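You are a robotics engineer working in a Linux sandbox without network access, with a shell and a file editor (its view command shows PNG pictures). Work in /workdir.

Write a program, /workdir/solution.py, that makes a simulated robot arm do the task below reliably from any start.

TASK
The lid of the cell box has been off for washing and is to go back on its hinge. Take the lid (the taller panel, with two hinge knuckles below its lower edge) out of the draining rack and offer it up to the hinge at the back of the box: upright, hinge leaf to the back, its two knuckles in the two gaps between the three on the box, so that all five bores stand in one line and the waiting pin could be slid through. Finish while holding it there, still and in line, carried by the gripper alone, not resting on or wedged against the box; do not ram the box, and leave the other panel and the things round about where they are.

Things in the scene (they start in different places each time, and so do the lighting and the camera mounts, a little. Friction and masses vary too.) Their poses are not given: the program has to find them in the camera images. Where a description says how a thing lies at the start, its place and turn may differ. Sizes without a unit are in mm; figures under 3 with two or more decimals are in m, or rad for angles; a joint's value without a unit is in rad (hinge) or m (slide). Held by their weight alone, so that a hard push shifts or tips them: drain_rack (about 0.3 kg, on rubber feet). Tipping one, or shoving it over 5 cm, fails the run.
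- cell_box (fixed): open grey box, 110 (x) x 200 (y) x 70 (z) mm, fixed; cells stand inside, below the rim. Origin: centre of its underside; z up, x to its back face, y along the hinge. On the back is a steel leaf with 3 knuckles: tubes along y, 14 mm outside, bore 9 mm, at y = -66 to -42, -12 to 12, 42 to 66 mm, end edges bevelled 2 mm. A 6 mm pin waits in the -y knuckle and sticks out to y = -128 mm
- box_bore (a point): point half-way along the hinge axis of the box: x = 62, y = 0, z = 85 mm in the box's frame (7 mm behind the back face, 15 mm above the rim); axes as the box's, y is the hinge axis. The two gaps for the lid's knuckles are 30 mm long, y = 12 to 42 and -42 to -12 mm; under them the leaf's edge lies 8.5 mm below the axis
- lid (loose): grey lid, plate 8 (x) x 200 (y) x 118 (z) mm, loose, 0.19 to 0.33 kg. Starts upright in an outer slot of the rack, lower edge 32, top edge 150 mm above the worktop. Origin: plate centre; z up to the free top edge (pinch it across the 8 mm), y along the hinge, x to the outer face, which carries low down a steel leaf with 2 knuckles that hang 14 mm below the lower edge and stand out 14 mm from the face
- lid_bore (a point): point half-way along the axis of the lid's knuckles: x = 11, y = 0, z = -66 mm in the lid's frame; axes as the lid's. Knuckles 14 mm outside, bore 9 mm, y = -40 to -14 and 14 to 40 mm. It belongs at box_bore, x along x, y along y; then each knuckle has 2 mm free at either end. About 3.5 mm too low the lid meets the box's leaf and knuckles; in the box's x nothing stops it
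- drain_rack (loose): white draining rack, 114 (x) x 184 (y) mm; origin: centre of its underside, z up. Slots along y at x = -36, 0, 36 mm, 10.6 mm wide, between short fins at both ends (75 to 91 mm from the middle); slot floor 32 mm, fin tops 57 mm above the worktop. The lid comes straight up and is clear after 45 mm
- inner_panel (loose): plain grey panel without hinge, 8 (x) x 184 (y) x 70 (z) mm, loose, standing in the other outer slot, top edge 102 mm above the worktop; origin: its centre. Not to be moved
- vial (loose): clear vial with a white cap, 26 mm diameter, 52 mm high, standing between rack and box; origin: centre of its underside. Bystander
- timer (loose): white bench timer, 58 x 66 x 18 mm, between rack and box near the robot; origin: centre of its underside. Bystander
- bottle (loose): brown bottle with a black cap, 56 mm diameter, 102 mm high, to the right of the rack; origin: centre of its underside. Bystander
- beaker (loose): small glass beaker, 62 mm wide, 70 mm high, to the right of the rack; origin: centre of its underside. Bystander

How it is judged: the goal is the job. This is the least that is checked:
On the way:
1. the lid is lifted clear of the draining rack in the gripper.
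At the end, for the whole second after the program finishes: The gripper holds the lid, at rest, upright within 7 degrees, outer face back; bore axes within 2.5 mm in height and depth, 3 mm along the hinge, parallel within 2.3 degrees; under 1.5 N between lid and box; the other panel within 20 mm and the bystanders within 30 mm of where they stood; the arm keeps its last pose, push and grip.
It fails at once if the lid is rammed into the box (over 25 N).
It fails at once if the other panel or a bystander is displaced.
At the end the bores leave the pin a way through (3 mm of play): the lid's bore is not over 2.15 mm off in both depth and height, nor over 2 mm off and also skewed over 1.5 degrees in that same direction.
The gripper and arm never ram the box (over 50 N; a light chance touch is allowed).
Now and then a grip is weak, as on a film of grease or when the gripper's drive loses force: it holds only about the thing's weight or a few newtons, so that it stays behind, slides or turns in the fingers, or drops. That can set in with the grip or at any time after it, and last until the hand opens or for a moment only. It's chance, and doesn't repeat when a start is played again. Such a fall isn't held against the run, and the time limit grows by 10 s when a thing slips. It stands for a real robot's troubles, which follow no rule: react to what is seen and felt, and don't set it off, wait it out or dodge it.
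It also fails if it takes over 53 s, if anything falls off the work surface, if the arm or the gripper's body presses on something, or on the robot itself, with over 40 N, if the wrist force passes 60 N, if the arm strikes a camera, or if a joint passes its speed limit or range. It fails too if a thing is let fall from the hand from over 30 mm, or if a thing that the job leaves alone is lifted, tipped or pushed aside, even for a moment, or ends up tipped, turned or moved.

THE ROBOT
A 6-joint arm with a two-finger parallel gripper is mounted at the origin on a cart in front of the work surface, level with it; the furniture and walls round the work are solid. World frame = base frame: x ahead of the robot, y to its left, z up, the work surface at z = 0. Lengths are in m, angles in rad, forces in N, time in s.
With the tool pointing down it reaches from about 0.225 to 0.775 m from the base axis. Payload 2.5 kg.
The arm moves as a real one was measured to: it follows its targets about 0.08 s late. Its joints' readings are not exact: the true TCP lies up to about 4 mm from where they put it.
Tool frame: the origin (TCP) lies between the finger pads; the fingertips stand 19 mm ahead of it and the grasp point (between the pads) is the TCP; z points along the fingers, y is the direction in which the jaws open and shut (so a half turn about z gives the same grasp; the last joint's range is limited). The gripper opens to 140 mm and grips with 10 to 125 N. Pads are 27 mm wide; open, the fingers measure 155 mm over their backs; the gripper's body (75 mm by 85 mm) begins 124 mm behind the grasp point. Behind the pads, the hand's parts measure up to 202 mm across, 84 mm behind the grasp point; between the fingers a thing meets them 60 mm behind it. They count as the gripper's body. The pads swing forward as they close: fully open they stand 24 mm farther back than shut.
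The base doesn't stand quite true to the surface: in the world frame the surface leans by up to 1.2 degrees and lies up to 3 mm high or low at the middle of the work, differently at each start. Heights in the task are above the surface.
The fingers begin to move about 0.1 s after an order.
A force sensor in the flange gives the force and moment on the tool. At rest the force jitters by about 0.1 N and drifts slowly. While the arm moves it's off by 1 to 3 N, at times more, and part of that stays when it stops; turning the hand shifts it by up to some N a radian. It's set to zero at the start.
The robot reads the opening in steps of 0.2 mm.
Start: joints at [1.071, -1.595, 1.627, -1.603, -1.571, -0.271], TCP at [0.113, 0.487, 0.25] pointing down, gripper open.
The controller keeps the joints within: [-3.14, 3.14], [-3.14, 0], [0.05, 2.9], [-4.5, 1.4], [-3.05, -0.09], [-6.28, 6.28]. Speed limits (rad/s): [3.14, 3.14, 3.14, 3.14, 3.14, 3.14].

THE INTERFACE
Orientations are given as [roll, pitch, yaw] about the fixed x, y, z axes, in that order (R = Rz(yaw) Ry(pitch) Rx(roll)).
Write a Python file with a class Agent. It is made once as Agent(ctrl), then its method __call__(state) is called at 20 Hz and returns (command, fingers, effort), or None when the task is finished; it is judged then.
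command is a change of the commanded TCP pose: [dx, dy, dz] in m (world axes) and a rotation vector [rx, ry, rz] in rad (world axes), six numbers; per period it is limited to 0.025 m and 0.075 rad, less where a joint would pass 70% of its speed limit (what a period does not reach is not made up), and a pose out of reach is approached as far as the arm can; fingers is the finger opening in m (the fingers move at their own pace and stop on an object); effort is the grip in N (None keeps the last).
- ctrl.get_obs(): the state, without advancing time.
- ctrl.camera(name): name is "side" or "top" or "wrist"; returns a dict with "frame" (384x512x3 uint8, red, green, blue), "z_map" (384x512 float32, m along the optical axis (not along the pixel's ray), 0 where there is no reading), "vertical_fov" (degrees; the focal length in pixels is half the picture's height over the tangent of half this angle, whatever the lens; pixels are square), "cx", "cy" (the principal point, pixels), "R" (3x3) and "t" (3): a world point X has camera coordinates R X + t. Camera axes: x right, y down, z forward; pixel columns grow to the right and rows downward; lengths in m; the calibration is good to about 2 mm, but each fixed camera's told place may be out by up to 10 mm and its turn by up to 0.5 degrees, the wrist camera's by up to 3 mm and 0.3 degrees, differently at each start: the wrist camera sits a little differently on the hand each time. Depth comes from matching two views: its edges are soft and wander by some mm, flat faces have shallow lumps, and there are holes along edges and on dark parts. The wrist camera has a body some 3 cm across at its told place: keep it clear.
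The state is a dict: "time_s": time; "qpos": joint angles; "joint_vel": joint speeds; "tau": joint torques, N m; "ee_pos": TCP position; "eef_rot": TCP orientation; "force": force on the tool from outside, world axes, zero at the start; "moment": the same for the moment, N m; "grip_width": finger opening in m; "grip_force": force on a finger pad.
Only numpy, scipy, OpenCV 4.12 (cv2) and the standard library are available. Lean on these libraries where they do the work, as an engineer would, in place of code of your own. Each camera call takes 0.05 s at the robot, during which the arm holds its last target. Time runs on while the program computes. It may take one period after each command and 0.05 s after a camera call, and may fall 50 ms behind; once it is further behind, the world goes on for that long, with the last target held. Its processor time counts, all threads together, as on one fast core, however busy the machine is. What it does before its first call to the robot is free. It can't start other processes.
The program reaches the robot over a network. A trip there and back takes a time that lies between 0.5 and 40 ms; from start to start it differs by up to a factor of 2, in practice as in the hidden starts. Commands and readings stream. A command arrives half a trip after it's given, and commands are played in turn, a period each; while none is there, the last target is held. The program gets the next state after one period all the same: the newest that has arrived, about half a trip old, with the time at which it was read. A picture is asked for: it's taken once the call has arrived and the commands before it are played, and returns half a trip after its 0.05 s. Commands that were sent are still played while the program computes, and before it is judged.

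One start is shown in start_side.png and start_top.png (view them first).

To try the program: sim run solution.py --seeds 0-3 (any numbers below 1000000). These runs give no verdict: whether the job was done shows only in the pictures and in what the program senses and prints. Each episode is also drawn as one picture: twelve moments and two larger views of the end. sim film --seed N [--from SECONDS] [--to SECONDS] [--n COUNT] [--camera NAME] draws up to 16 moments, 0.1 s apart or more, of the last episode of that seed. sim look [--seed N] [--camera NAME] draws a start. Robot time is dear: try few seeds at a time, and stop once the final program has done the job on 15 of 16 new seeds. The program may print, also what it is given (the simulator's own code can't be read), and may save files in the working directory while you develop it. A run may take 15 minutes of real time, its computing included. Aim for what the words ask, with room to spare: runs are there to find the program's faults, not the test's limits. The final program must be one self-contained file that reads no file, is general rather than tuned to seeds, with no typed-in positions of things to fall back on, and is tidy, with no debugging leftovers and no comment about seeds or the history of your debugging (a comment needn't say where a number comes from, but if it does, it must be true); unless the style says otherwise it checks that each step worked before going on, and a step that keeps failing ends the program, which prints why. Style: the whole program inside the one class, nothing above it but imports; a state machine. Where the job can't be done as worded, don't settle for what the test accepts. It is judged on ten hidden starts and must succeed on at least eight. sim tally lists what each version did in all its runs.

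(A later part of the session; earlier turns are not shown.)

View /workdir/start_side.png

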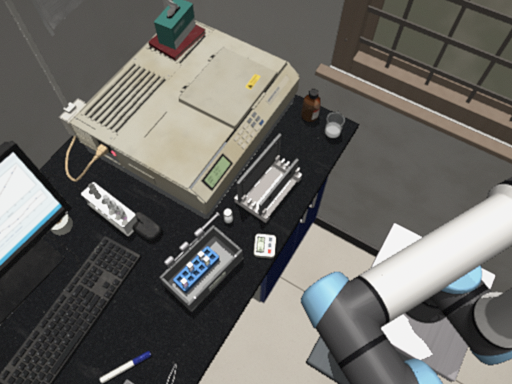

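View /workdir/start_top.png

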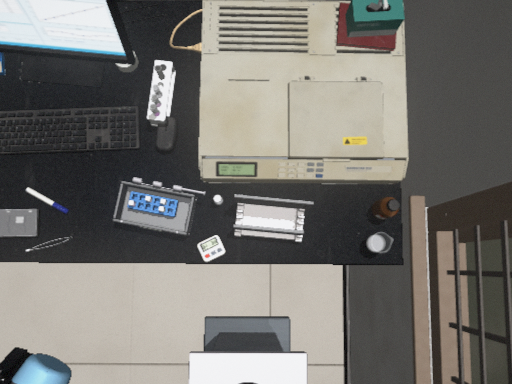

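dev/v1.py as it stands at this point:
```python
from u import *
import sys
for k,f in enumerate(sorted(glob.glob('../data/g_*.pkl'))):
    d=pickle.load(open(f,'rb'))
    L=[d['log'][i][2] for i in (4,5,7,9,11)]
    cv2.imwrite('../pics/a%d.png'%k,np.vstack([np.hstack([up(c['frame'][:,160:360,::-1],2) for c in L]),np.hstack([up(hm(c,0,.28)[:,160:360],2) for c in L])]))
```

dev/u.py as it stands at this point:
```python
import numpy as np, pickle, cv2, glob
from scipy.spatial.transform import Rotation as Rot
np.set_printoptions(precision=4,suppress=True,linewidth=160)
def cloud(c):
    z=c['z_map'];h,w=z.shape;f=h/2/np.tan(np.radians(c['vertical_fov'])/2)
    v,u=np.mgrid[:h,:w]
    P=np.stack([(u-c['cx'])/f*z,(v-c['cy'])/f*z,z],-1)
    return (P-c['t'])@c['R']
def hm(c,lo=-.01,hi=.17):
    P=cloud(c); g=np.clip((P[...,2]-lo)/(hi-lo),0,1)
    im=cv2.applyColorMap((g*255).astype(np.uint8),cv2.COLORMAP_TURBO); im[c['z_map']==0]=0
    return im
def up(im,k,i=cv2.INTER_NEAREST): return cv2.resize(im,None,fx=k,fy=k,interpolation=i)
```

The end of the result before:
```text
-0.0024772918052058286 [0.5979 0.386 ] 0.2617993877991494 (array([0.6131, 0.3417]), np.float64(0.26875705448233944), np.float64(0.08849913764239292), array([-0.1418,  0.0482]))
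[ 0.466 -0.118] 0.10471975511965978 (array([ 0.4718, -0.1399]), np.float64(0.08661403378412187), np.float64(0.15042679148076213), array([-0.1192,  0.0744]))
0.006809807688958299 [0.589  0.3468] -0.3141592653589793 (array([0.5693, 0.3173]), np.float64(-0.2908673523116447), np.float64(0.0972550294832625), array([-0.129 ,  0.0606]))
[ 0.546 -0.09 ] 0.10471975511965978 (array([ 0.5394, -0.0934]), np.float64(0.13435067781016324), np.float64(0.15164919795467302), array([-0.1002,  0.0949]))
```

```bash
cd /workdir; sim run dev/p2.py --seeds 1-2; cd dev; python3 v1.py
```

```text
seed 1: ran (22.08 s, 0.57 s of it while the program computed)
  peaks (forces smoothed over 0.04 s; joint_speed as a share of its limit): {'wrist_N': 4.91, 'joint_speed': 0.22}
  printed:
    5.42 [-0.  0. -0.] [ 3.1416 -0.     -1.309 ] -1.3089969389957472 [-8.3001  7.445   0.4407]
    [0.6055 0.3696] 0.26919490487580083 0.08297571203581361 [-0.1412  0.0482]
    6.35 [ 0. -0.  0.] [-3.1416 -0.     -1.3016] -1.3016014219190957 [-8.4538  7.1168 -0.491 ]
    9.25 [-0. -0. -0.] [ 3.1416  0.     -1.4661] -1.4660765716752369 [-7.7039  8.2816 -0.189 ]
    [ 0.4717 -0.1401] 0.0881110555209512 0.15036176089577866 [-0.12    0.0748]
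    10.12 [-0. -0. -0.] [ 3.1416  0.     -1.4827] -1.4826852712739453 [-8.4539  7.8321 -0.3791]
    [ 0.4718 -0.14  ] 0.08479223582394384 0.1504384821522552 [-0.0979  0.0981]
    11.58 [-0. -0. -0.] [ 3.1416  0.     -1.486 ] -1.4860040909709527 [-7.3346  7.4196  0.2166]
    0.04002 0.0 [-7.5349  7.7191  0.1851] [ 0.0392  0.0557 -0.1549]
    0.01978 0.0 [-7.5956  7.3248  0.1787] [ 0.0418  0.0591 -0.1432]
    0.00713 58.257617354393005 [-10.9019   7.3734   3.8878] [ 0.0204  1.2728 -0.1077]
    0.00713 58.25586140155792 [-10.6403   7.3912   3.9795] [ 0.051   1.2462 -0.1133]
    0.00713 58.255364298820496 [-10.5849   7.5554   3.7774] [ 0.0477  1.2514 -0.1104]
    0.00713 58.255550265312195 [-10.2601   7.5733   3.9316] [ 0.0394  1.2499 -0.106 ]
    0.00713 58.2550835609436 [-10.3731   7.2929   4.0236] [ 0.0422  1.2576 -0.1151]
    0.00713 58.255560994148254 [-10.3772   7.3317   4.137 ] [ 0.0452  1.2503 -0.1043]
    0.00713 58.255407214164734 [-10.4884   7.4659   3.9828] [ 0.0517  1.2574 -0.1129]
    0.00713 58.25579881668091 [-10.447    7.6158   4.1624] [ 0.0298  1.2521 -0.1109]
    0.00713 58.25526237487793 [-10.6036   7.4096   3.9096] [ 0.0465  1.255  -0.099 ]
    0.00713 58.25529456138611 [-10.2903   7.7072   4.1976] [ 0.0386  1.2509 -0.1   ]
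    14.52 [-0.0001  0.0001 -0.0002] [ 3.141   0.0004 -1.486 ] -1.4860040909709527 [-7.8245  8.215  -2.9907]
    15.38 [-0.0001  0.0001 -0.0002] [ 3.141   0.0004 -1.486 ] -1.4860040909709527 [-7.7897  7.41   -2.8941]
    18.44 [-0.0001 -0.     -0.0004] [ 3.1408 -0.0001 -1.3016] -1.3016014219190957 [-8.1826  6.4121 -2.238 ]
    19.3 [-0.0001 -0.0001 -0.0004] [ 3.1408 -0.0001 -1.3016] -1.3016014219190957 [-8.4155  6.5692 -2.7635]
    20.67 [-0.0002 -0.0001 -0.0004] [ 3.1408 -0.0001 -1.3016] -1.3016014219190957 [-8.2598  7.1183 -3.4305]
seed 2: ran (21.02 s, 0.57 s of it while the program computed)
  peaks (forces smoothed over 0.04 s; joint_speed as a share of its limit): {'wrist_N': 4.55, 'joint_speed': 0.23}
  printed:
    6.28 [-0.  0. -0.] [ 3.1416 -0.     -1.8326] -1.832595714594046 [-3.9856  2.0392  0.1787]
    [0.6426 0.31  ] -0.24993092521223265 0.0886286741497592 [-0.1304  0.0593]
    7.21 [-0.  0.  0.] [ 3.1416  0.     -1.8207] -1.8207272520071291 [-3.7892  1.5854  0.0305]
    9.16 [-0. -0.  0.] [ 3.1416 -0.     -1.6755] -1.6755160819145563 [-2.9105  1.4508 -0.2309]
    [0.5377 0.0094] -0.14534618173822222 0.14844180302740242 [-0.0946  0.0996]
    10.03 [ 0. -0.  0.] [-3.1416 -0.     -1.7161] -1.7161425085331188 [-3.7184  1.7742  0.1911]
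    [0.5376 0.0097] -0.1440677362752948 0.1483795205156365 [-0.0968  0.0973]
    11.53 [-0. -0. -0.] [ 3.1416 -0.     -1.7149] -1.7148640630701912 [-3.7976  1.3443  0.4817]
    0.04002 0.0 [-3.8557  1.1098  0.8102] [-0.0049  0.0053 -0.0025]
    0.01978 0.0 [-3.7068  1.5726  0.7031] [-0.0137  0.0043 -0.0119]
    0.00713 58.577930331230164 [-4.0064  1.3332  1.9568] [-0.0123  0.0692  0.0616]
    0.00713 58.593226075172424 [-3.9859  1.3267  2.2728] [0.0006 0.0438 0.0663]
    0.00713 58.5932993888855 [-3.7764  1.3185  2.2831] [-0.0241  0.0485  0.0629]
    0.00713 58.5927540063858 [-4.0933  1.6631  2.2356] [-0.0059  0.0524  0.0651]
    0.00713 58.59342813491821 [-3.8493  1.4672  1.8719] [-0.015   0.0469  0.0536]
    0.00713 58.594070076942444 [-3.9045  1.287   2.2899] [-0.0185  0.0436  0.047 ]
    0.00713 58.593533635139465 [-3.7385  1.1357  2.1314] [-0.0044  0.0406  0.0575]
    0.00713 58.59410762786865 [-3.9393  1.2398  2.2105] [-0.0029  0.0501  0.058 ]
    0.00713 58.59437584877014 [-3.853   1.2813  2.2364] [-0.0152  0.0461  0.0547]
    0.00713 58.59481394290924 [-4.0008  1.2315  2.1018] [-0.0201  0.046   0.0618]
    14.45 [-0.0002  0.     -0.0003] [ 3.1408  0.0001 -1.7148] -1.7148640630701912 [-3.1283  1.703  -3.3908]
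    15.36 [-0.0001  0.     -0.0003] [ 3.1409  0.0001 -1.7149] -1.7148640630701912 [-4.1336  1.7784 -3.0725]
    17.37 [-0.0001 -0.     -0.0004] [ 3.1409 -0.0004 -1.8207] -1.8207272520071291 [-3.7576  1.6167 -3.2209]
    18.23 [-0.0001 -0.     -0.0004] [ 3.1408 -0.0004 -1.8207] -1.8207272520071291 [-3.3474  1.6514 -2.4783]
    19.61 [-0.0002 -0.     -0.0004] [ 3.1409 -0.0004 -1.8207] -1.8207272520071291 [-3.5354  2.074  -2.9682]
seed 1 drawn, picture: /workdir/pics/film_10_1.png
seed 2 drawn, picture: /workdir/pics/film_10_2.png
2 run
```

View /workdir/pics/a0.png

View /workdir/pics/a1.png

View /workdir/pics/film_10_1.png

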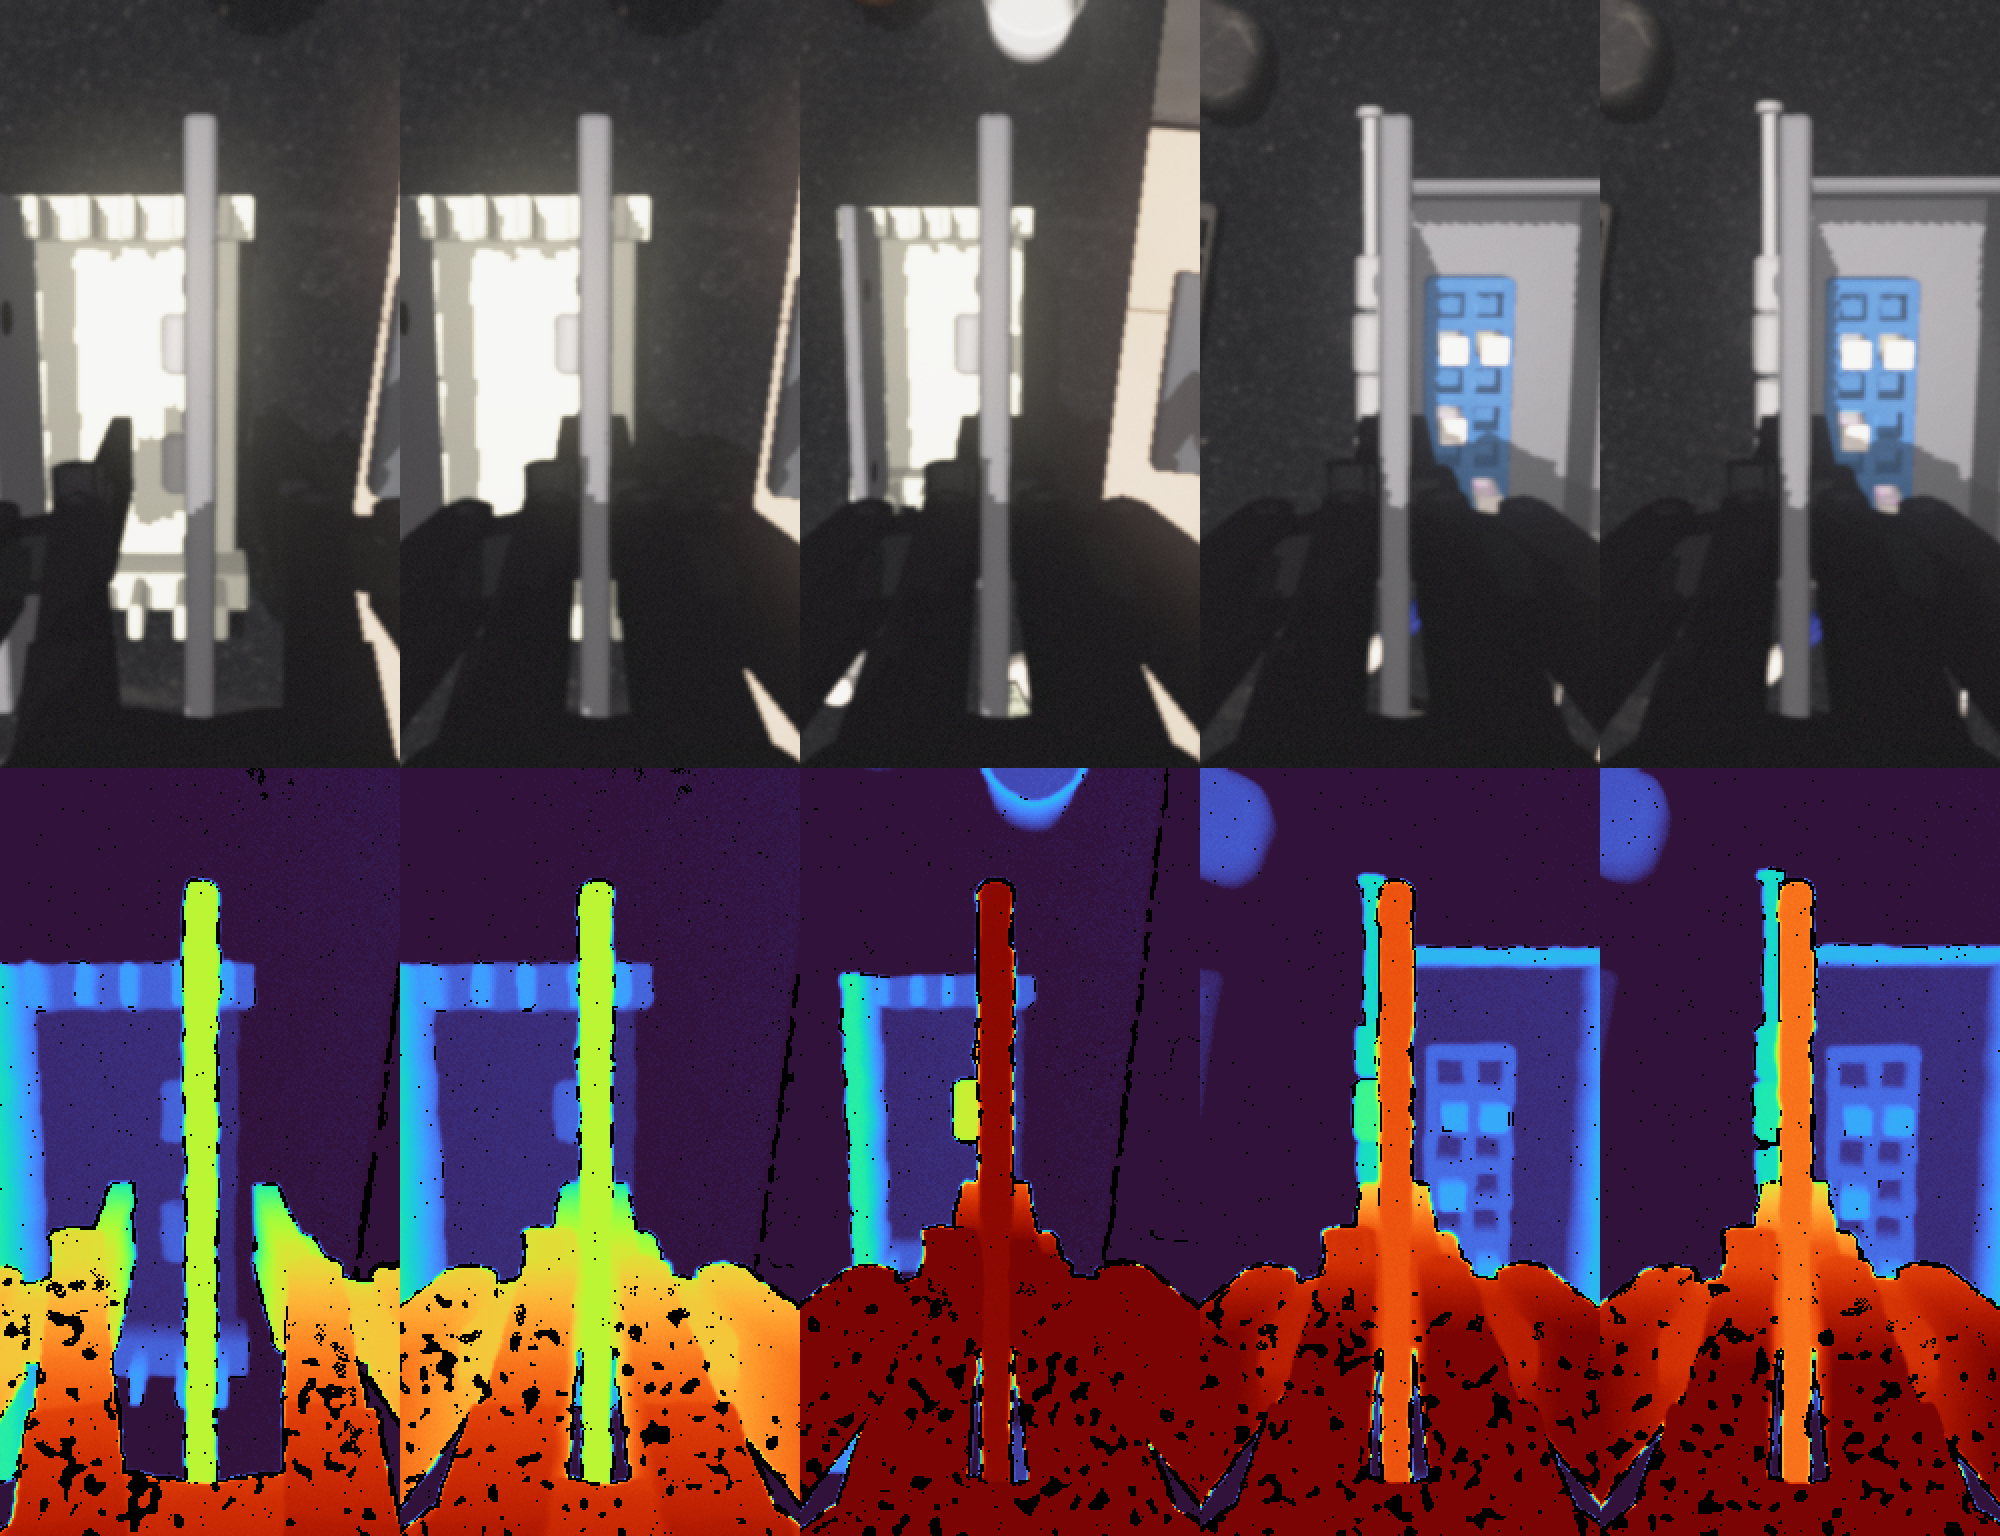

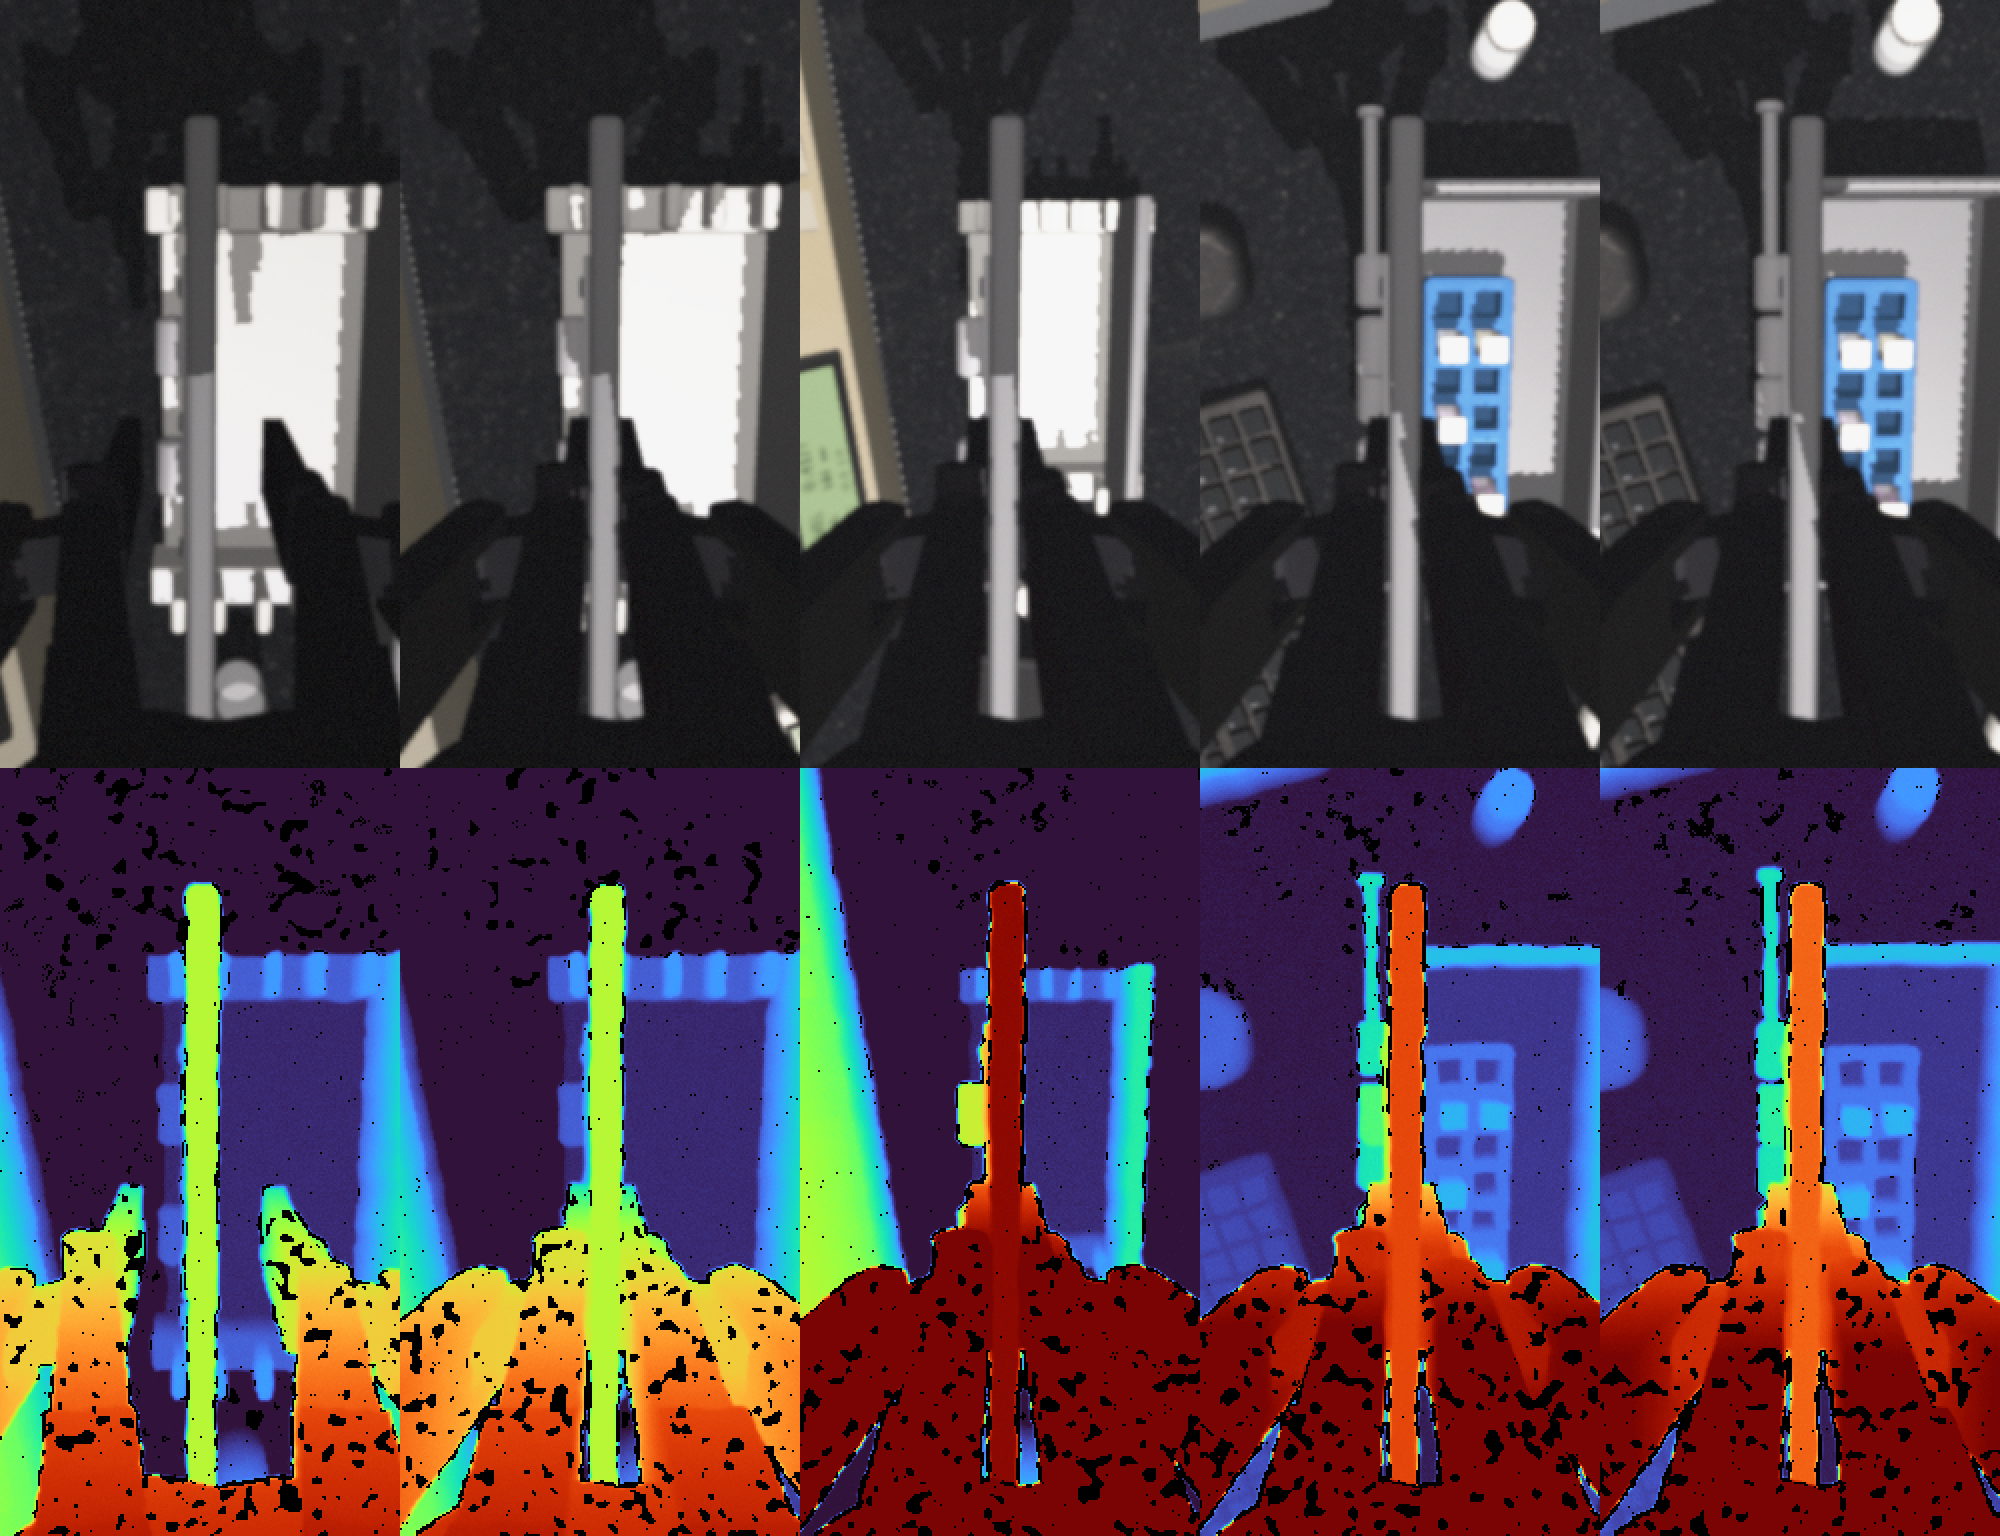

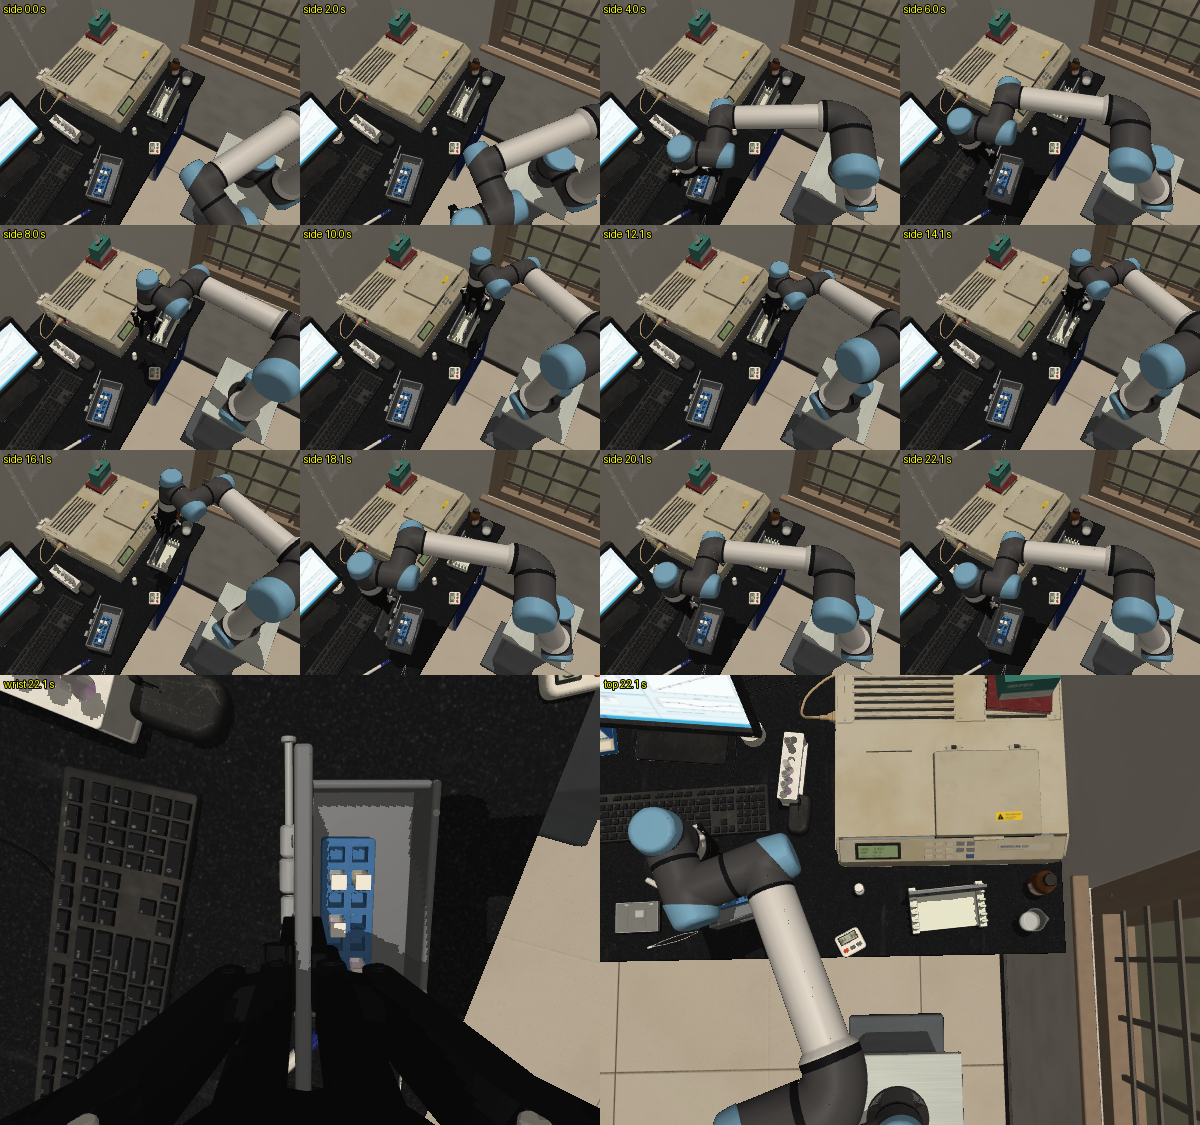

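```bash
cd /workdir; cat > dev/perc.py <<'E'
from u import *
from scipy import ndimage, stats
from types import SimpleNamespace
class Per:
    def __init__(self):
        self.hinge_model=self.build_hinge_model(); self.lid_model=self.build_lid_model()
    @staticmethod
    def pose(position=(0, 0, 0), rotvec=(0, 0, 0)):
        T = np.eye(4); T[:3, :3] = Rot.from_rotvec(rotvec).as_matrix(); T[:3, 3] = position
        return T
    @staticmethod
    def local(T, points): return (points - T[:3, 3]) @ T[:3, :3]
    def view(self, shot):
        depth=shot['z_map']; h,w=depth.shape
        f=h/2/np.tan(np.radians(shot['vertical_fov'])/2); centre=np.array([shot['cx'],shot['cy']])
        cam=np.eye(4); cam[:3,:3]=shot['R'].T; cam[:3,3]=-shot['R'].T@shot['t']
        v,u=np.nonzero(depth); z=depth[v,u]
        pts=np.c_[(u-centre[0])/f*z,(v-centre[1])/f*z,z]@shot['R']+cam[:3,3]
        grey=(cv2.cvtColor(shot['frame'],cv2.COLOR_RGB2GRAY).astype(np.float32)/255)**GAMMA
        return SimpleNamespace(depth=depth,f=f,centre=centre,cam=cam,points=pts,grey=grey,frame=shot['frame'])
    @staticmethod
    def knuckle(y0,y1):
        tops=[(x,y,np.sqrt(49-x*x)) for y in np.arange(y0+4,y1-3.9,1.) for x in (0,1,2)]
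        edges=[([(7*np.cos(a),y,7*np.sin(a)) for a in (-.06,-.02,.02,.06)],(1,0,0),4.) for y in np.arange(y0+4,y1-3.9,1.5)]
        for y,s in ((y0,-1),(y1,1)):
            for x in (0,1,2,3):
                edges.append(([(x,y-s*b,k*np.sqrt((5+b)**2-x*x)) for b in (0,2) for k in (-1,1)],(0,s,0),3.))
        return tops,edges
    @staticmethod
    def pack(tops,edges):
        return SimpleNamespace(tops=np.array(tops)/1e3,corners=np.array([e[0] for e in edges])/1e3,outward=np.array([e[1] for e in edges],float))
    def build_hinge_model(self):
        tops,edges=[],[]
        for y0 in (-66,-12,42):
            t,e=self.knuckle(y0,y0+24); tops+=t; edges+=e
        for y in np.arange(-120,-70,2.):
            tops.append((0,y,3))
            edges+=[([(3*s,y,0)]*4,(s,0,0)) for s in (-1,1)]
        edges+=[([(x,-128,z) for z in (-3,-1,1,3)],(0,-1,0)) for x in (-2,-1,0,1,2)]
        return self.pack(tops,edges)
    def build_lid_model(self):
        tops,edges=[],[]
        for y0 in (-40,14):
            t,e=self.knuckle(y0,y0+26); tops+=t; edges+=e
        for y in np.arange(-94,95,2.):
            tops+=[(-11,y,125)]
            if y%4==0: edges+=[([(-11+4*s,y,124)]*4,(s,0,0)) for s in (-1,1)]
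        edges+=[([(x,100*s,z) for z in (7,50,100,124)],(0,s,0)) for x in (-12,-11,-10) for s in (-1,1)]
        return self.pack(tops,edges)
    def fit(self,view,T,model,prior,dbg=None):
        T0=T
        for reach in (3.5,2.5,2,2):
            C=np.linalg.inv(view.cam)@T; R,t=C[:3,:3],C[:3,3]
            pix=lambda p:p[...,:2]/p[...,2:]*view.f+view.centre
            read=lambda im,uv,o:ndimage.map_coordinates(im,[uv[...,1],uv[...,0]],order=o)
            # heights
            p=model.tops@R.T+t; z=read(view.depth,pix(p),0)
            gap=(z/p[:,2]-1)*(p@R[:,2]); seen=(z>0)&(abs(gap)<reach*.0015)
            P=[model.tops[seen]]; N=[np.tile([0,0,1.],(seen.sum(),1))]; D=[gap[seen]]; S=[np.full(seen.sum(),.001)]
            # outlines
            c=model.corners@R.T+t; mid=c.mean(1); n=pix(mid+1e-3*model.outward@R.T)-pix(mid); n/=np.linalg.norm(n,axis=1,keepdims=True)
            k=np.einsum('ijk,ik->ij',pix(c),n).argmax(1); i=np.arange(len(k)); p=c[i,k]; uv=pix(p)
            s=np.arange(-reach-1.5,reach+1.6,.25)
            prof=read(view.grey,uv[:,None]+s[:,None]*n[:,None],1)
            g=abs(prof[:,6:]-prof[:,:-6]); s=s[3:-3]
            j=g.argmax(1); wgt=np.clip(g-.6*g.max(1,keepdims=True),0,None)*(abs(s-s[j][:,None])<1.6)
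            off=(wgt*s).sum(1)/(wgt.sum(1)+1e-9)
            e=uv+off[:,None]*n
            zin=read(view.depth,e-3*n,0); zout=np.stack([read(view.depth,e+d*n,0) for d in (3,4)])
            ok=(abs(off)<reach)&(g.max(1)>.4*prof[i,j+3])&(zin>c[...,2].min(1)-.012)&(zin<c[...,2].max(1)+.008)&((zout>p[:,2]+.01)|(zout==0)).all(0)
            m=np.c_[n,-(n*p[:,:2]).sum(1)/p[:,2]]; ln=np.linalg.norm(m,axis=1)
            P.append(model.corners[i,k][ok]); N.append((m/ln[:,None])[ok]@R); D.append((off*p[:,2]/view.f/ln)[ok]); S.append(np.full(ok.sum(),.0003))
            P,N,D,S=map(np.concatenate,(P,N,D,S))
            J=np.c_[N,np.cross(P,N)]/S[:,None]; r=D/S
            back=np.linalg.inv(T)@T0; x0=np.r_[back[:3,3],Rot.from_matrix(back[:3,:3]).as_rotvec()]
            from scipy.optimize import least_squares
            A=np.vstack([J,np.diag(1/prior)]); b=np.r_[r,x0/prior]
            x=np.zeros(6); w=np.ones(len(b))
            for _ in range(5):
                x=np.linalg.lstsq(A*w[:,None],b*w,rcond=None)[0]
                w[:-6]=1/np.sqrt(1+((r-J@x)/1.5)**2)
            T=T@self.pose(x[:3],x[3:])
        if dbg is not None: dbg.append((P,N,D-(J@x)*S,e[ok],uv))
        return T
GAMMA=1.0
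def show(T): return np.r_[T[:3,3]*1e3,np.degrees(Rot.from_matrix(T[:3,:3]).as_euler('xyz'))].round(2)
def groups(dbg):
    P,N,D=dbg[-1][:3]; ax=abs(N).argmax(1); sg=np.sign(N[np.arange(len(N)),ax]); out={}
    for p,a,s,d in zip(P*1e3,ax,sg,D*1e3):
        key=('xyz'[a]+('+' if s>0 else '-'), int(round(p[1]/ (4 if a==1 else 27))*(4 if a==1 else 27)), 'T' if p[2]>60 else '')
        out.setdefault(key,[]).append(d)
    return ' '.join('%s%s@%d:%.2f(%d)'%(k[2],k[0],k[1],np.median(v),len(v)) for k,v in sorted(out.items()))
if __name__=='__main__':
  for GAMMA in (1.0,2.2):
    S=Per(); print('GAMMA',GAMMA)
    for f in sorted(glob.glob('../data/g_*.pkl')):
        d=pickle.load(open(f,'rb')); pl,hb,by,hz,l,ly,lz=d['coarse']
        T=S.pose([*hb,hz],[0,0,by]); pr=np.array([.01,.01,.01,.02,.001,.05])
        for i in (0,1,9,10,11,12):
            v=S.view(d['log'][i][2]); dbg=[]; T1=S.fit(v,T,S.hinge_model,pr,dbg)
            if i==0: T=T1
            print('box',i,show(T1)); 
            if i in (0,9,11): print('     ',groups(dbg))
        for i in (7,8,9,10,11,12):
            st=d['log'][i][1]; tool=S.pose(st['ee_pos'],Rot.from_euler('xyz',st['eef_rot']).as_rotvec())
            G=np.array([[0,-1,0,0],[-1,0,0,-.011],[0,0,-1,.09],[0,0,0,1.]])
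            v=S.view(d['log'][i][2]); dbg=[]; T1=S.fit(v,tool@G,S.lid_model,np.array([.01,.01,.01,.02,.01,.01]),dbg);T1=S.fit(v,T1,S.lid_model,np.array([.01,.01,.01,.02,.01,.01]),dbg)
            print('lid',i,show(np.linalg.inv(tool@G)@T1))
            if i in (8,9,11): print('     ',groups(dbg))
E
cd dev; time python3 perc.py
```

```text
GAMMA 1.0
box 0 [605.19 372.25  82.91  -0.2    0.    15.43]
      x+@-108:0.04(13) x+@-81:-0.09(12) x+@-54:-0.14(11) x+@0:-0.14(11) x+@54:0.16(8) x-@-108:-0.03(13) x-@-81:-0.14(12) y+@-40:-0.13(4) y+@12:-0.13(4) y+@64:0.35(3) y-@-128:0.65(5) y-@-12:-0.36(3) y-@40:-0.37(4) z+@-108:-0.13(13) z+@-81:0.04(12) z+@-54:0.03(51) z+@0:-0.16(50) z+@54:-0.07(51)
box 1 [605.19 372.25  82.95  -0.15   0.    15.43]
box 9 [605.24 371.71  82.82  -0.33   0.    15.46]
      x+@-108:-0.01(13) x+@-81:-0.02(12) x+@-54:-0.18(11) x+@0:0.11(10) y-@-128:0.00(5) z+@-108:0.11(13) z+@-81:-0.44(12) z+@-54:0.14(51) z+@0:-0.01(42)
box 10 [605.28 371.69  82.78  -0.26   0.    15.44]
box 11 [605.12 371.74  82.84  -0.22   0.    15.54]
      x+@-108:-0.04(13) x+@-81:0.09(12) x+@-54:-0.03(11) x+@0:-0.01(9) y-@-128:0.00(5) z+@-108:0.03(13) z+@-81:0.07(12) z+@-54:-0.09(51) z+@0:0.10(33)
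box 12 [605.13 371.71  82.87  -0.1    0.    15.55]
lid 7 [-0.56  0.75  0.06 -0.16  1.11 -0.16]
lid 8 [ 0.85  0.74  0.02 -0.1   0.48  0.27]
      x+@-27:0.01(13) Tx+@-27:-0.11(2) Tx+@0:-0.13(1) Tx-@-27:-0.13(2) Ty-@-100:-0.04(3) y-@-40:0.07(4) Tz+@-81:0.25(14) Tz+@-54:0.22(13) z+@-27:-0.31(57) Tz+@-27:0.29(14) Tz+@0:0.15(13) Tz+@27:0.29(14) Tz+@54:0.25(9)
lid 9 [ 0.82  1.03  0.03 -0.04  0.51  0.25]
      x+@-27:-0.01(13) Tx+@-27:-0.16(2) Tx+@0:-0.21(1) Tx+@27:-0.25(1) Tx-@-81:-0.00(1) Tx-@-27:-0.15(2) Tx-@27:-0.27(1) Tx-@54:-0.15(1) Ty-@-100:-0.03(3) Tz+@-81:0.10(14) Tz+@-54:0.05(13) z+@-27:-0.14(57) Tz+@-27:-0.18(14) Tz+@0:-0.22(13) Tz+@27:0.29(13) Tz+@54:0.25(8)
lid 10 [ 0.85  0.7  -0.16 -0.2   0.52  0.22]
lid 11 [ 0.85  0.73 -0.12 -0.15  0.5   0.24]
      x+@-27:-0.01(12) Tx+@-27:-0.12(2) Tx+@54:-0.24(1) Tx-@-81:0.02(1) Tx-@-27:-0.12(2) Tx-@54:-0.14(1) Ty-@-100:-0.02(3) Tz+@-81:0.22(14) Tz+@-54:0.32(13) z+@-27:-0.30(57) Tz+@-27:0.20(14) Tz+@0:0.27(13) Tz+@27:0.05(14) Tz+@54:-0.03(9)
lid 12 [ 0.8   0.88  0.06 -0.09  0.48  0.33]
box 0 [643.14 312.4   88.31   0.32  -0.   -14.11]
      x+@-108:0.16(13) x+@-81:0.11(12) x+@-54:-0.12(11) x+@0:-0.00(11) x+@54:0.03(11) x-@-108:0.15(13) x-@-81:-0.01(3) y+@-40:0.06(4) y+@12:0.12(4) y+@64:0.20(4) y-@-128:0.74(5) y-@-12:0.01(4) y-@40:0.07(4) z+@-108:-0.12(13) z+@-81:0.05(12) z+@-54:-0.23(51) z+@0:-0.07(51) z+@54:0.01(51)
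box 1 [643.12 312.33  88.47   0.33  -0.   -14.11]
box 9 [643.18 311.37  87.96   0.21   0.   -14.27]
      x+@-108:0.04(13) x+@-81:0.11(12) x+@-54:0.06(11) x+@0:-0.00(9) x-@-108:0.08(12) x-@-81:0.08(12) y+@12:0.27(1) y-@-128:0.04(5) z+@-108:-0.22(13) z+@-81:0.15(12) z+@-54:-0.02(50) z+@0:-0.06(44)
box 10 [643.19 311.4   88.16   0.28   0.   -14.27]
box 11 [643.36 311.37  88.32   0.44   0.   -14.37]
      x+@-108:0.22(13) x+@-81:0.12(12) x+@-54:0.00(11) x+@0:-0.00(11) x-@-108:0.16(13) x-@-81:0.19(12) y-@-128:-0.00(5) z+@-108:-0.13(12) z+@-81:0.53(12) z+@-54:-0.20(51) z+@0:0.10(36)
box 12 [643.36 311.36  88.33   0.45   0.   -14.38]
lid 7 [-0.87  2.05 -0.02  0.4   0.27 -0.01]
lid 8 [-0.5   2.09  0.1   0.41  0.06 -0.19]
      Tx+@-81:0.22(4) x+@-27:-0.05(12) Tx+@-27:-0.21(2) Tx+@54:-0.61(2) Tx-@-81:-0.02(2) Tx-@-27:0.08(2) Tx-@27:-0.07(6) Tx-@54:-0.06(4) Ty-@-100:-0.07(1) y-@-40:0.02(4) Tz+@-81:-0.02(14) Tz+@-54:0.02(13) z+@-27:-0.12(57) Tz+@-27:0.05(13) Tz+@0:-0.04(13) Tz+@27:0.32(14) Tz+@54:-0.09(8)
lid 9 [-0.4   2.17  0.09  0.49  0.01 -0.17]
      Tx+@-81:0.28(4) x+@-27:0.00(13) Tx+@-27:-0.23(2) Tx+@54:-0.60(3) Tx-@-81:-0.01(2) Tx-@-27:0.10(2) Tx-@0:-0.28(1) Tx-@27:-0.07(6) Tx-@54:-0.10(4) Ty-@-100:0.05(3) y-@-40:-0.01(4) Tz+@-81:0.05(13) Tz+@-54:-0.05(13) z+@-27:-0.17(57) Tz+@-27:0.60(14) Tz+@0:0.05(13) Tz+@27:0.03(14) Tz+@54:-0.03(8)
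lid 10 [-0.43  2.13  0.1   0.42 -0.01 -0.13]
lid 11 [-0.41  2.1   0.08  0.45  0.02 -0.09]
      Tx+@-81:0.53(4) x+@-27:0.00(13) Tx+@-27:-0.25(2) Tx+@27:-0.29(1) Tx+@54:-0.51(3) Tx-@-81:0.12(2) Tx-@-27:0.12(2) Tx-@0:-0.72(1) Tx-@27:-0.10(5) Tx-@54:-0.11(4) Ty-@-100:-0.00(3) Tz+@-81:0.26(14) Tz+@-54:0.19(13) z+@-27:-0.17(56) Tz+@-27:-0.20(14) Tz+@0:0.14(13) Tz+@27:0.07(14) Tz+@54:0.30(8)
lid 12 [-0.39  2.34  0.16  0.57  0.   -0.15]
GAMMA 2.2
box 0 [604.81 371.83  83.06  -0.06  -0.    15.49]
      x+@-108:-0.12(13) x+@-81:-0.16(12) x+@-54:-0.24(11) x+@0:-0.22(11) x+@54:0.20(11) x-@-108:-1.00(13) x-@-81:-1.05(12) y+@-40:-0.39(4) y+@12:-0.31(4) y+@64:0.17(4) y-@-128:0.09(5) y-@-12:-1.33(4) y-@40:-0.83(4) z+@-108:-0.24(12) z+@-81:-0.44(12) z+@-54:0.29(51) z+@0:-0.07(51) z+@54:-0.23(51)
box 1 [604.82 371.86  83.05  -0.12   0.    15.48]
box 9 [604.47 371.93  83.02  -0.27  -0.    15.55]
      x+@-108:0.01(13) x+@-81:0.03(12) x+@-54:-0.28(11) x+@0:0.11(11) y-@-128:-0.00(5) z+@-108:-0.23(13) z+@-81:-0.02(12) z+@-54:0.14(42) z+@0:-0.13(39)
box 10 [604.46 371.82  83.18   0.1   -0.    15.57]
box 11 [604.35 371.92  83.1   -0.05   0.    15.66]
      x+@-108:-0.07(13) x+@-81:0.11(12) x+@-54:0.00(11) x+@0:-0.06(8) y-@-128:0.01(5) z+@-108:0.19(13) z+@-81:-0.13(12) z+@-54:-0.14(51) z+@0:0.22(30)
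box 12 [604.39 371.87  83.05   0.13  -0.    15.64]
lid 7 [-0.75  1.27  0.03 -0.01  1.2   0.15]
lid 8 [ 0.1   1.09  0.01 -0.11  0.96  0.49]
      Tx+@-81:-0.29(3) Tx+@-54:0.02(1) x+@-27:0.04(13) Tx+@-27:-0.83(4) Tx+@27:-0.20(2) Tx+@54:-0.08(4) Tx-@-81:0.15(4) Tx-@-54:-0.25(4) Tx-@-27:-0.37(6) Tx-@27:-0.27(5) Tx-@54:0.28(3) Ty-@-100:0.08(3) y-@-40:-0.03(4) Tz+@-81:0.36(14) Tz+@-54:0.27(13) z+@-27:-0.20(57) Tz+@-27:0.13(14) Tz+@0:-0.05(13) Tz+@27:-0.05(14) Tz+@54:0.03(9)
lid 9 [0.11 1.57 0.01 0.09 1.03 0.4 ]
      Tx+@-81:-0.06(3) Tx+@-54:-0.42(1) x+@-27:-0.01(13) Tx+@-27:-0.60(4) Tx+@27:-0.45(3) Tx+@54:-0.31(4) Tx-@-81:0.06(4) Tx-@-54:-0.11(6) Tx-@-27:-0.21(6) Tx-@27:-0.06(4) Tx-@54:-0.20(4) y+@-16:-0.12(1) Ty-@-100:0.04(3) y-@-40:-0.15(2) Tz+@-81:0.40(14) Tz+@-54:0.19(13) z+@-27:-0.21(57) Tz+@-27:0.22(14) Tz+@0:-0.18(13) Tz+@27:0.17(14) Tz+@54:0.19(9)
lid 10 [ 0.12  0.8  -0.15 -0.28  1.03  0.4 ]
lid 11 [ 0.12 -0.16 -0.4  -0.5   1.02  0.42]
      Tx+@-81:-0.00(3) x+@-27:0.03(13) Tx+@-27:-0.88(3) Tx+@27:-0.39(4) Tx+@54:-0.31(4) Tx-@-81:0.09(4) Tx-@-54:-0.08(5) Tx-@-27:-0.20(6) Tx-@54:-0.18(5) y+@-16:-0.27(4) Ty-@-100:-0.42(3) Tz+@-81:-0.04(14) Tz+@-54:-0.23(13) z+@-27:-0.30(56) Tz+@-27:0.03(14) Tz+@0:0.56(13) Tz+@27:0.35(14) Tz+@54:0.62(9)
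lid 12 [ 0.11 -0.19 -0.27 -0.55  1.05  0.39]
box 0 [642.35 312.31  88.4    0.49  -0.   -13.81]
      x+@-108:-0.15(13) x+@-81:-0.14(12) x+@-54:-0.59(11) x+@0:-0.13(11) x+@54:0.22(11) x-@-108:-0.47(13) x-@-81:-0.74(12) y+@-40:-0.03(4) y+@12:-0.03(4) y+@64:0.04(4) y-@-128:0.23(5) y-@40:-0.41(4) z+@-108:0.05(13) z+@-81:0.24(12) z+@-54:-0.10(51) z+@0:0.06(51) z+@54:-0.21(51)
box 1 [642.35 312.3   88.48   0.42  -0.01 -13.8 ]
box 9 [642.48 311.65  88.25   0.55  -0.   -13.92]
      x+@-108:-0.45(13) x+@-81:-0.20(12) x+@-54:-0.17(11) x+@0:0.03(11) x-@-108:-0.59(13) x-@-81:-0.70(12) y+@-40:-0.10(4) y+@12:-0.64(1) y-@-128:-0.12(5) z+@-108:0.08(13) z+@-81:0.34(12) z+@-54:0.16(51) z+@0:0.03(43)
box 10 [642.51 311.69  88.21   0.44  -0.   -13.94]
box 11 [642.97 311.72  88.38   0.51  -0.   -14.16]
      x+@-108:-0.24(13) x+@-81:-0.37(12) x+@-54:-0.29(11) x+@0:0.11(11) x-@-108:-0.46(13) x-@-81:-0.53(12) y+@-40:-0.54(3) y-@-128:-0.15(5) z+@-108:0.05(13) z+@-81:0.57(12) z+@-54:0.01(51) z+@0:-0.09(36)
box 12 [643.02 311.89  88.36   0.48  -0.   -14.16]
lid 7 [-1.37  2.22  0.1   0.44  0.66 -0.42]
lid 8 [-0.78  2.47  0.1   0.47  0.33 -0.51]
      Tx+@-81:0.01(5) Tx+@-54:0.17(5) x+@-27:-0.05(13) Tx+@-27:-0.43(4) Tx-@-81:-0.09(5) Tx-@-54:0.17(5) Tx-@-27:0.21(6) Tx-@27:-0.07(4) Tx-@54:-0.03(4) Ty-@-100:0.05(3) y-@-40:-0.03(4) Tz+@-81:0.16(14) Tz+@-54:0.08(13) z+@-27:-0.14(57) Tz+@-27:-0.01(14) Tz+@0:0.04(13) Tz+@27:0.12(14) Tz+@54:-0.07(8)
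lid 9 [-0.76  2.57  0.15  0.58  0.36 -0.45]
      Tx+@-81:0.17(6) Tx+@-54:-0.01(6) x+@-27:0.00(13) Tx+@-27:-0.57(4) Tx-@-81:0.11(5) Tx-@-27:0.02(2) Tx-@0:-0.26(1) Tx-@27:-0.03(6) Tx-@54:0.00(4) Ty-@-100:0.02(3) y-@-40:0.01(4) Tz+@-81:-0.08(13) Tz+@-54:0.18(13) z+@-27:-0.24(57) Tz+@-27:0.52(14) Tz+@0:0.22(13) Tz+@27:0.18(14) Tz+@54:-0.11(8)
lid 10 [-0.79  2.57  0.05  0.58  0.36 -0.44]
lid 11 [-0.77  2.6   0.22  0.6   0.35 -0.43]
      Tx+@-81:0.32(6) Tx+@-54:-0.01(6) x+@-27:0.01(13) Tx+@-27:-0.23(5) Tx-@-81:0.13(5) Tx-@-27:-0.00(2) Tx-@27:-0.03(5) Tx-@54:-0.03(4) Ty-@-100:0.01(3) Tz+@-81:0.03(14) Tz+@-54:0.10(13) z+@-27:0.03(56) Tz+@-27:0.23(13) Tz+@0:0.02(13) Tz+@27:-0.00(14) Tz+@54:0.03(8)
lid 12 [-0.77  2.16 -0.    0.4   0.36 -0.43]

real	0m1.890s
user	0m4.326s
sys	0m0.248s
```

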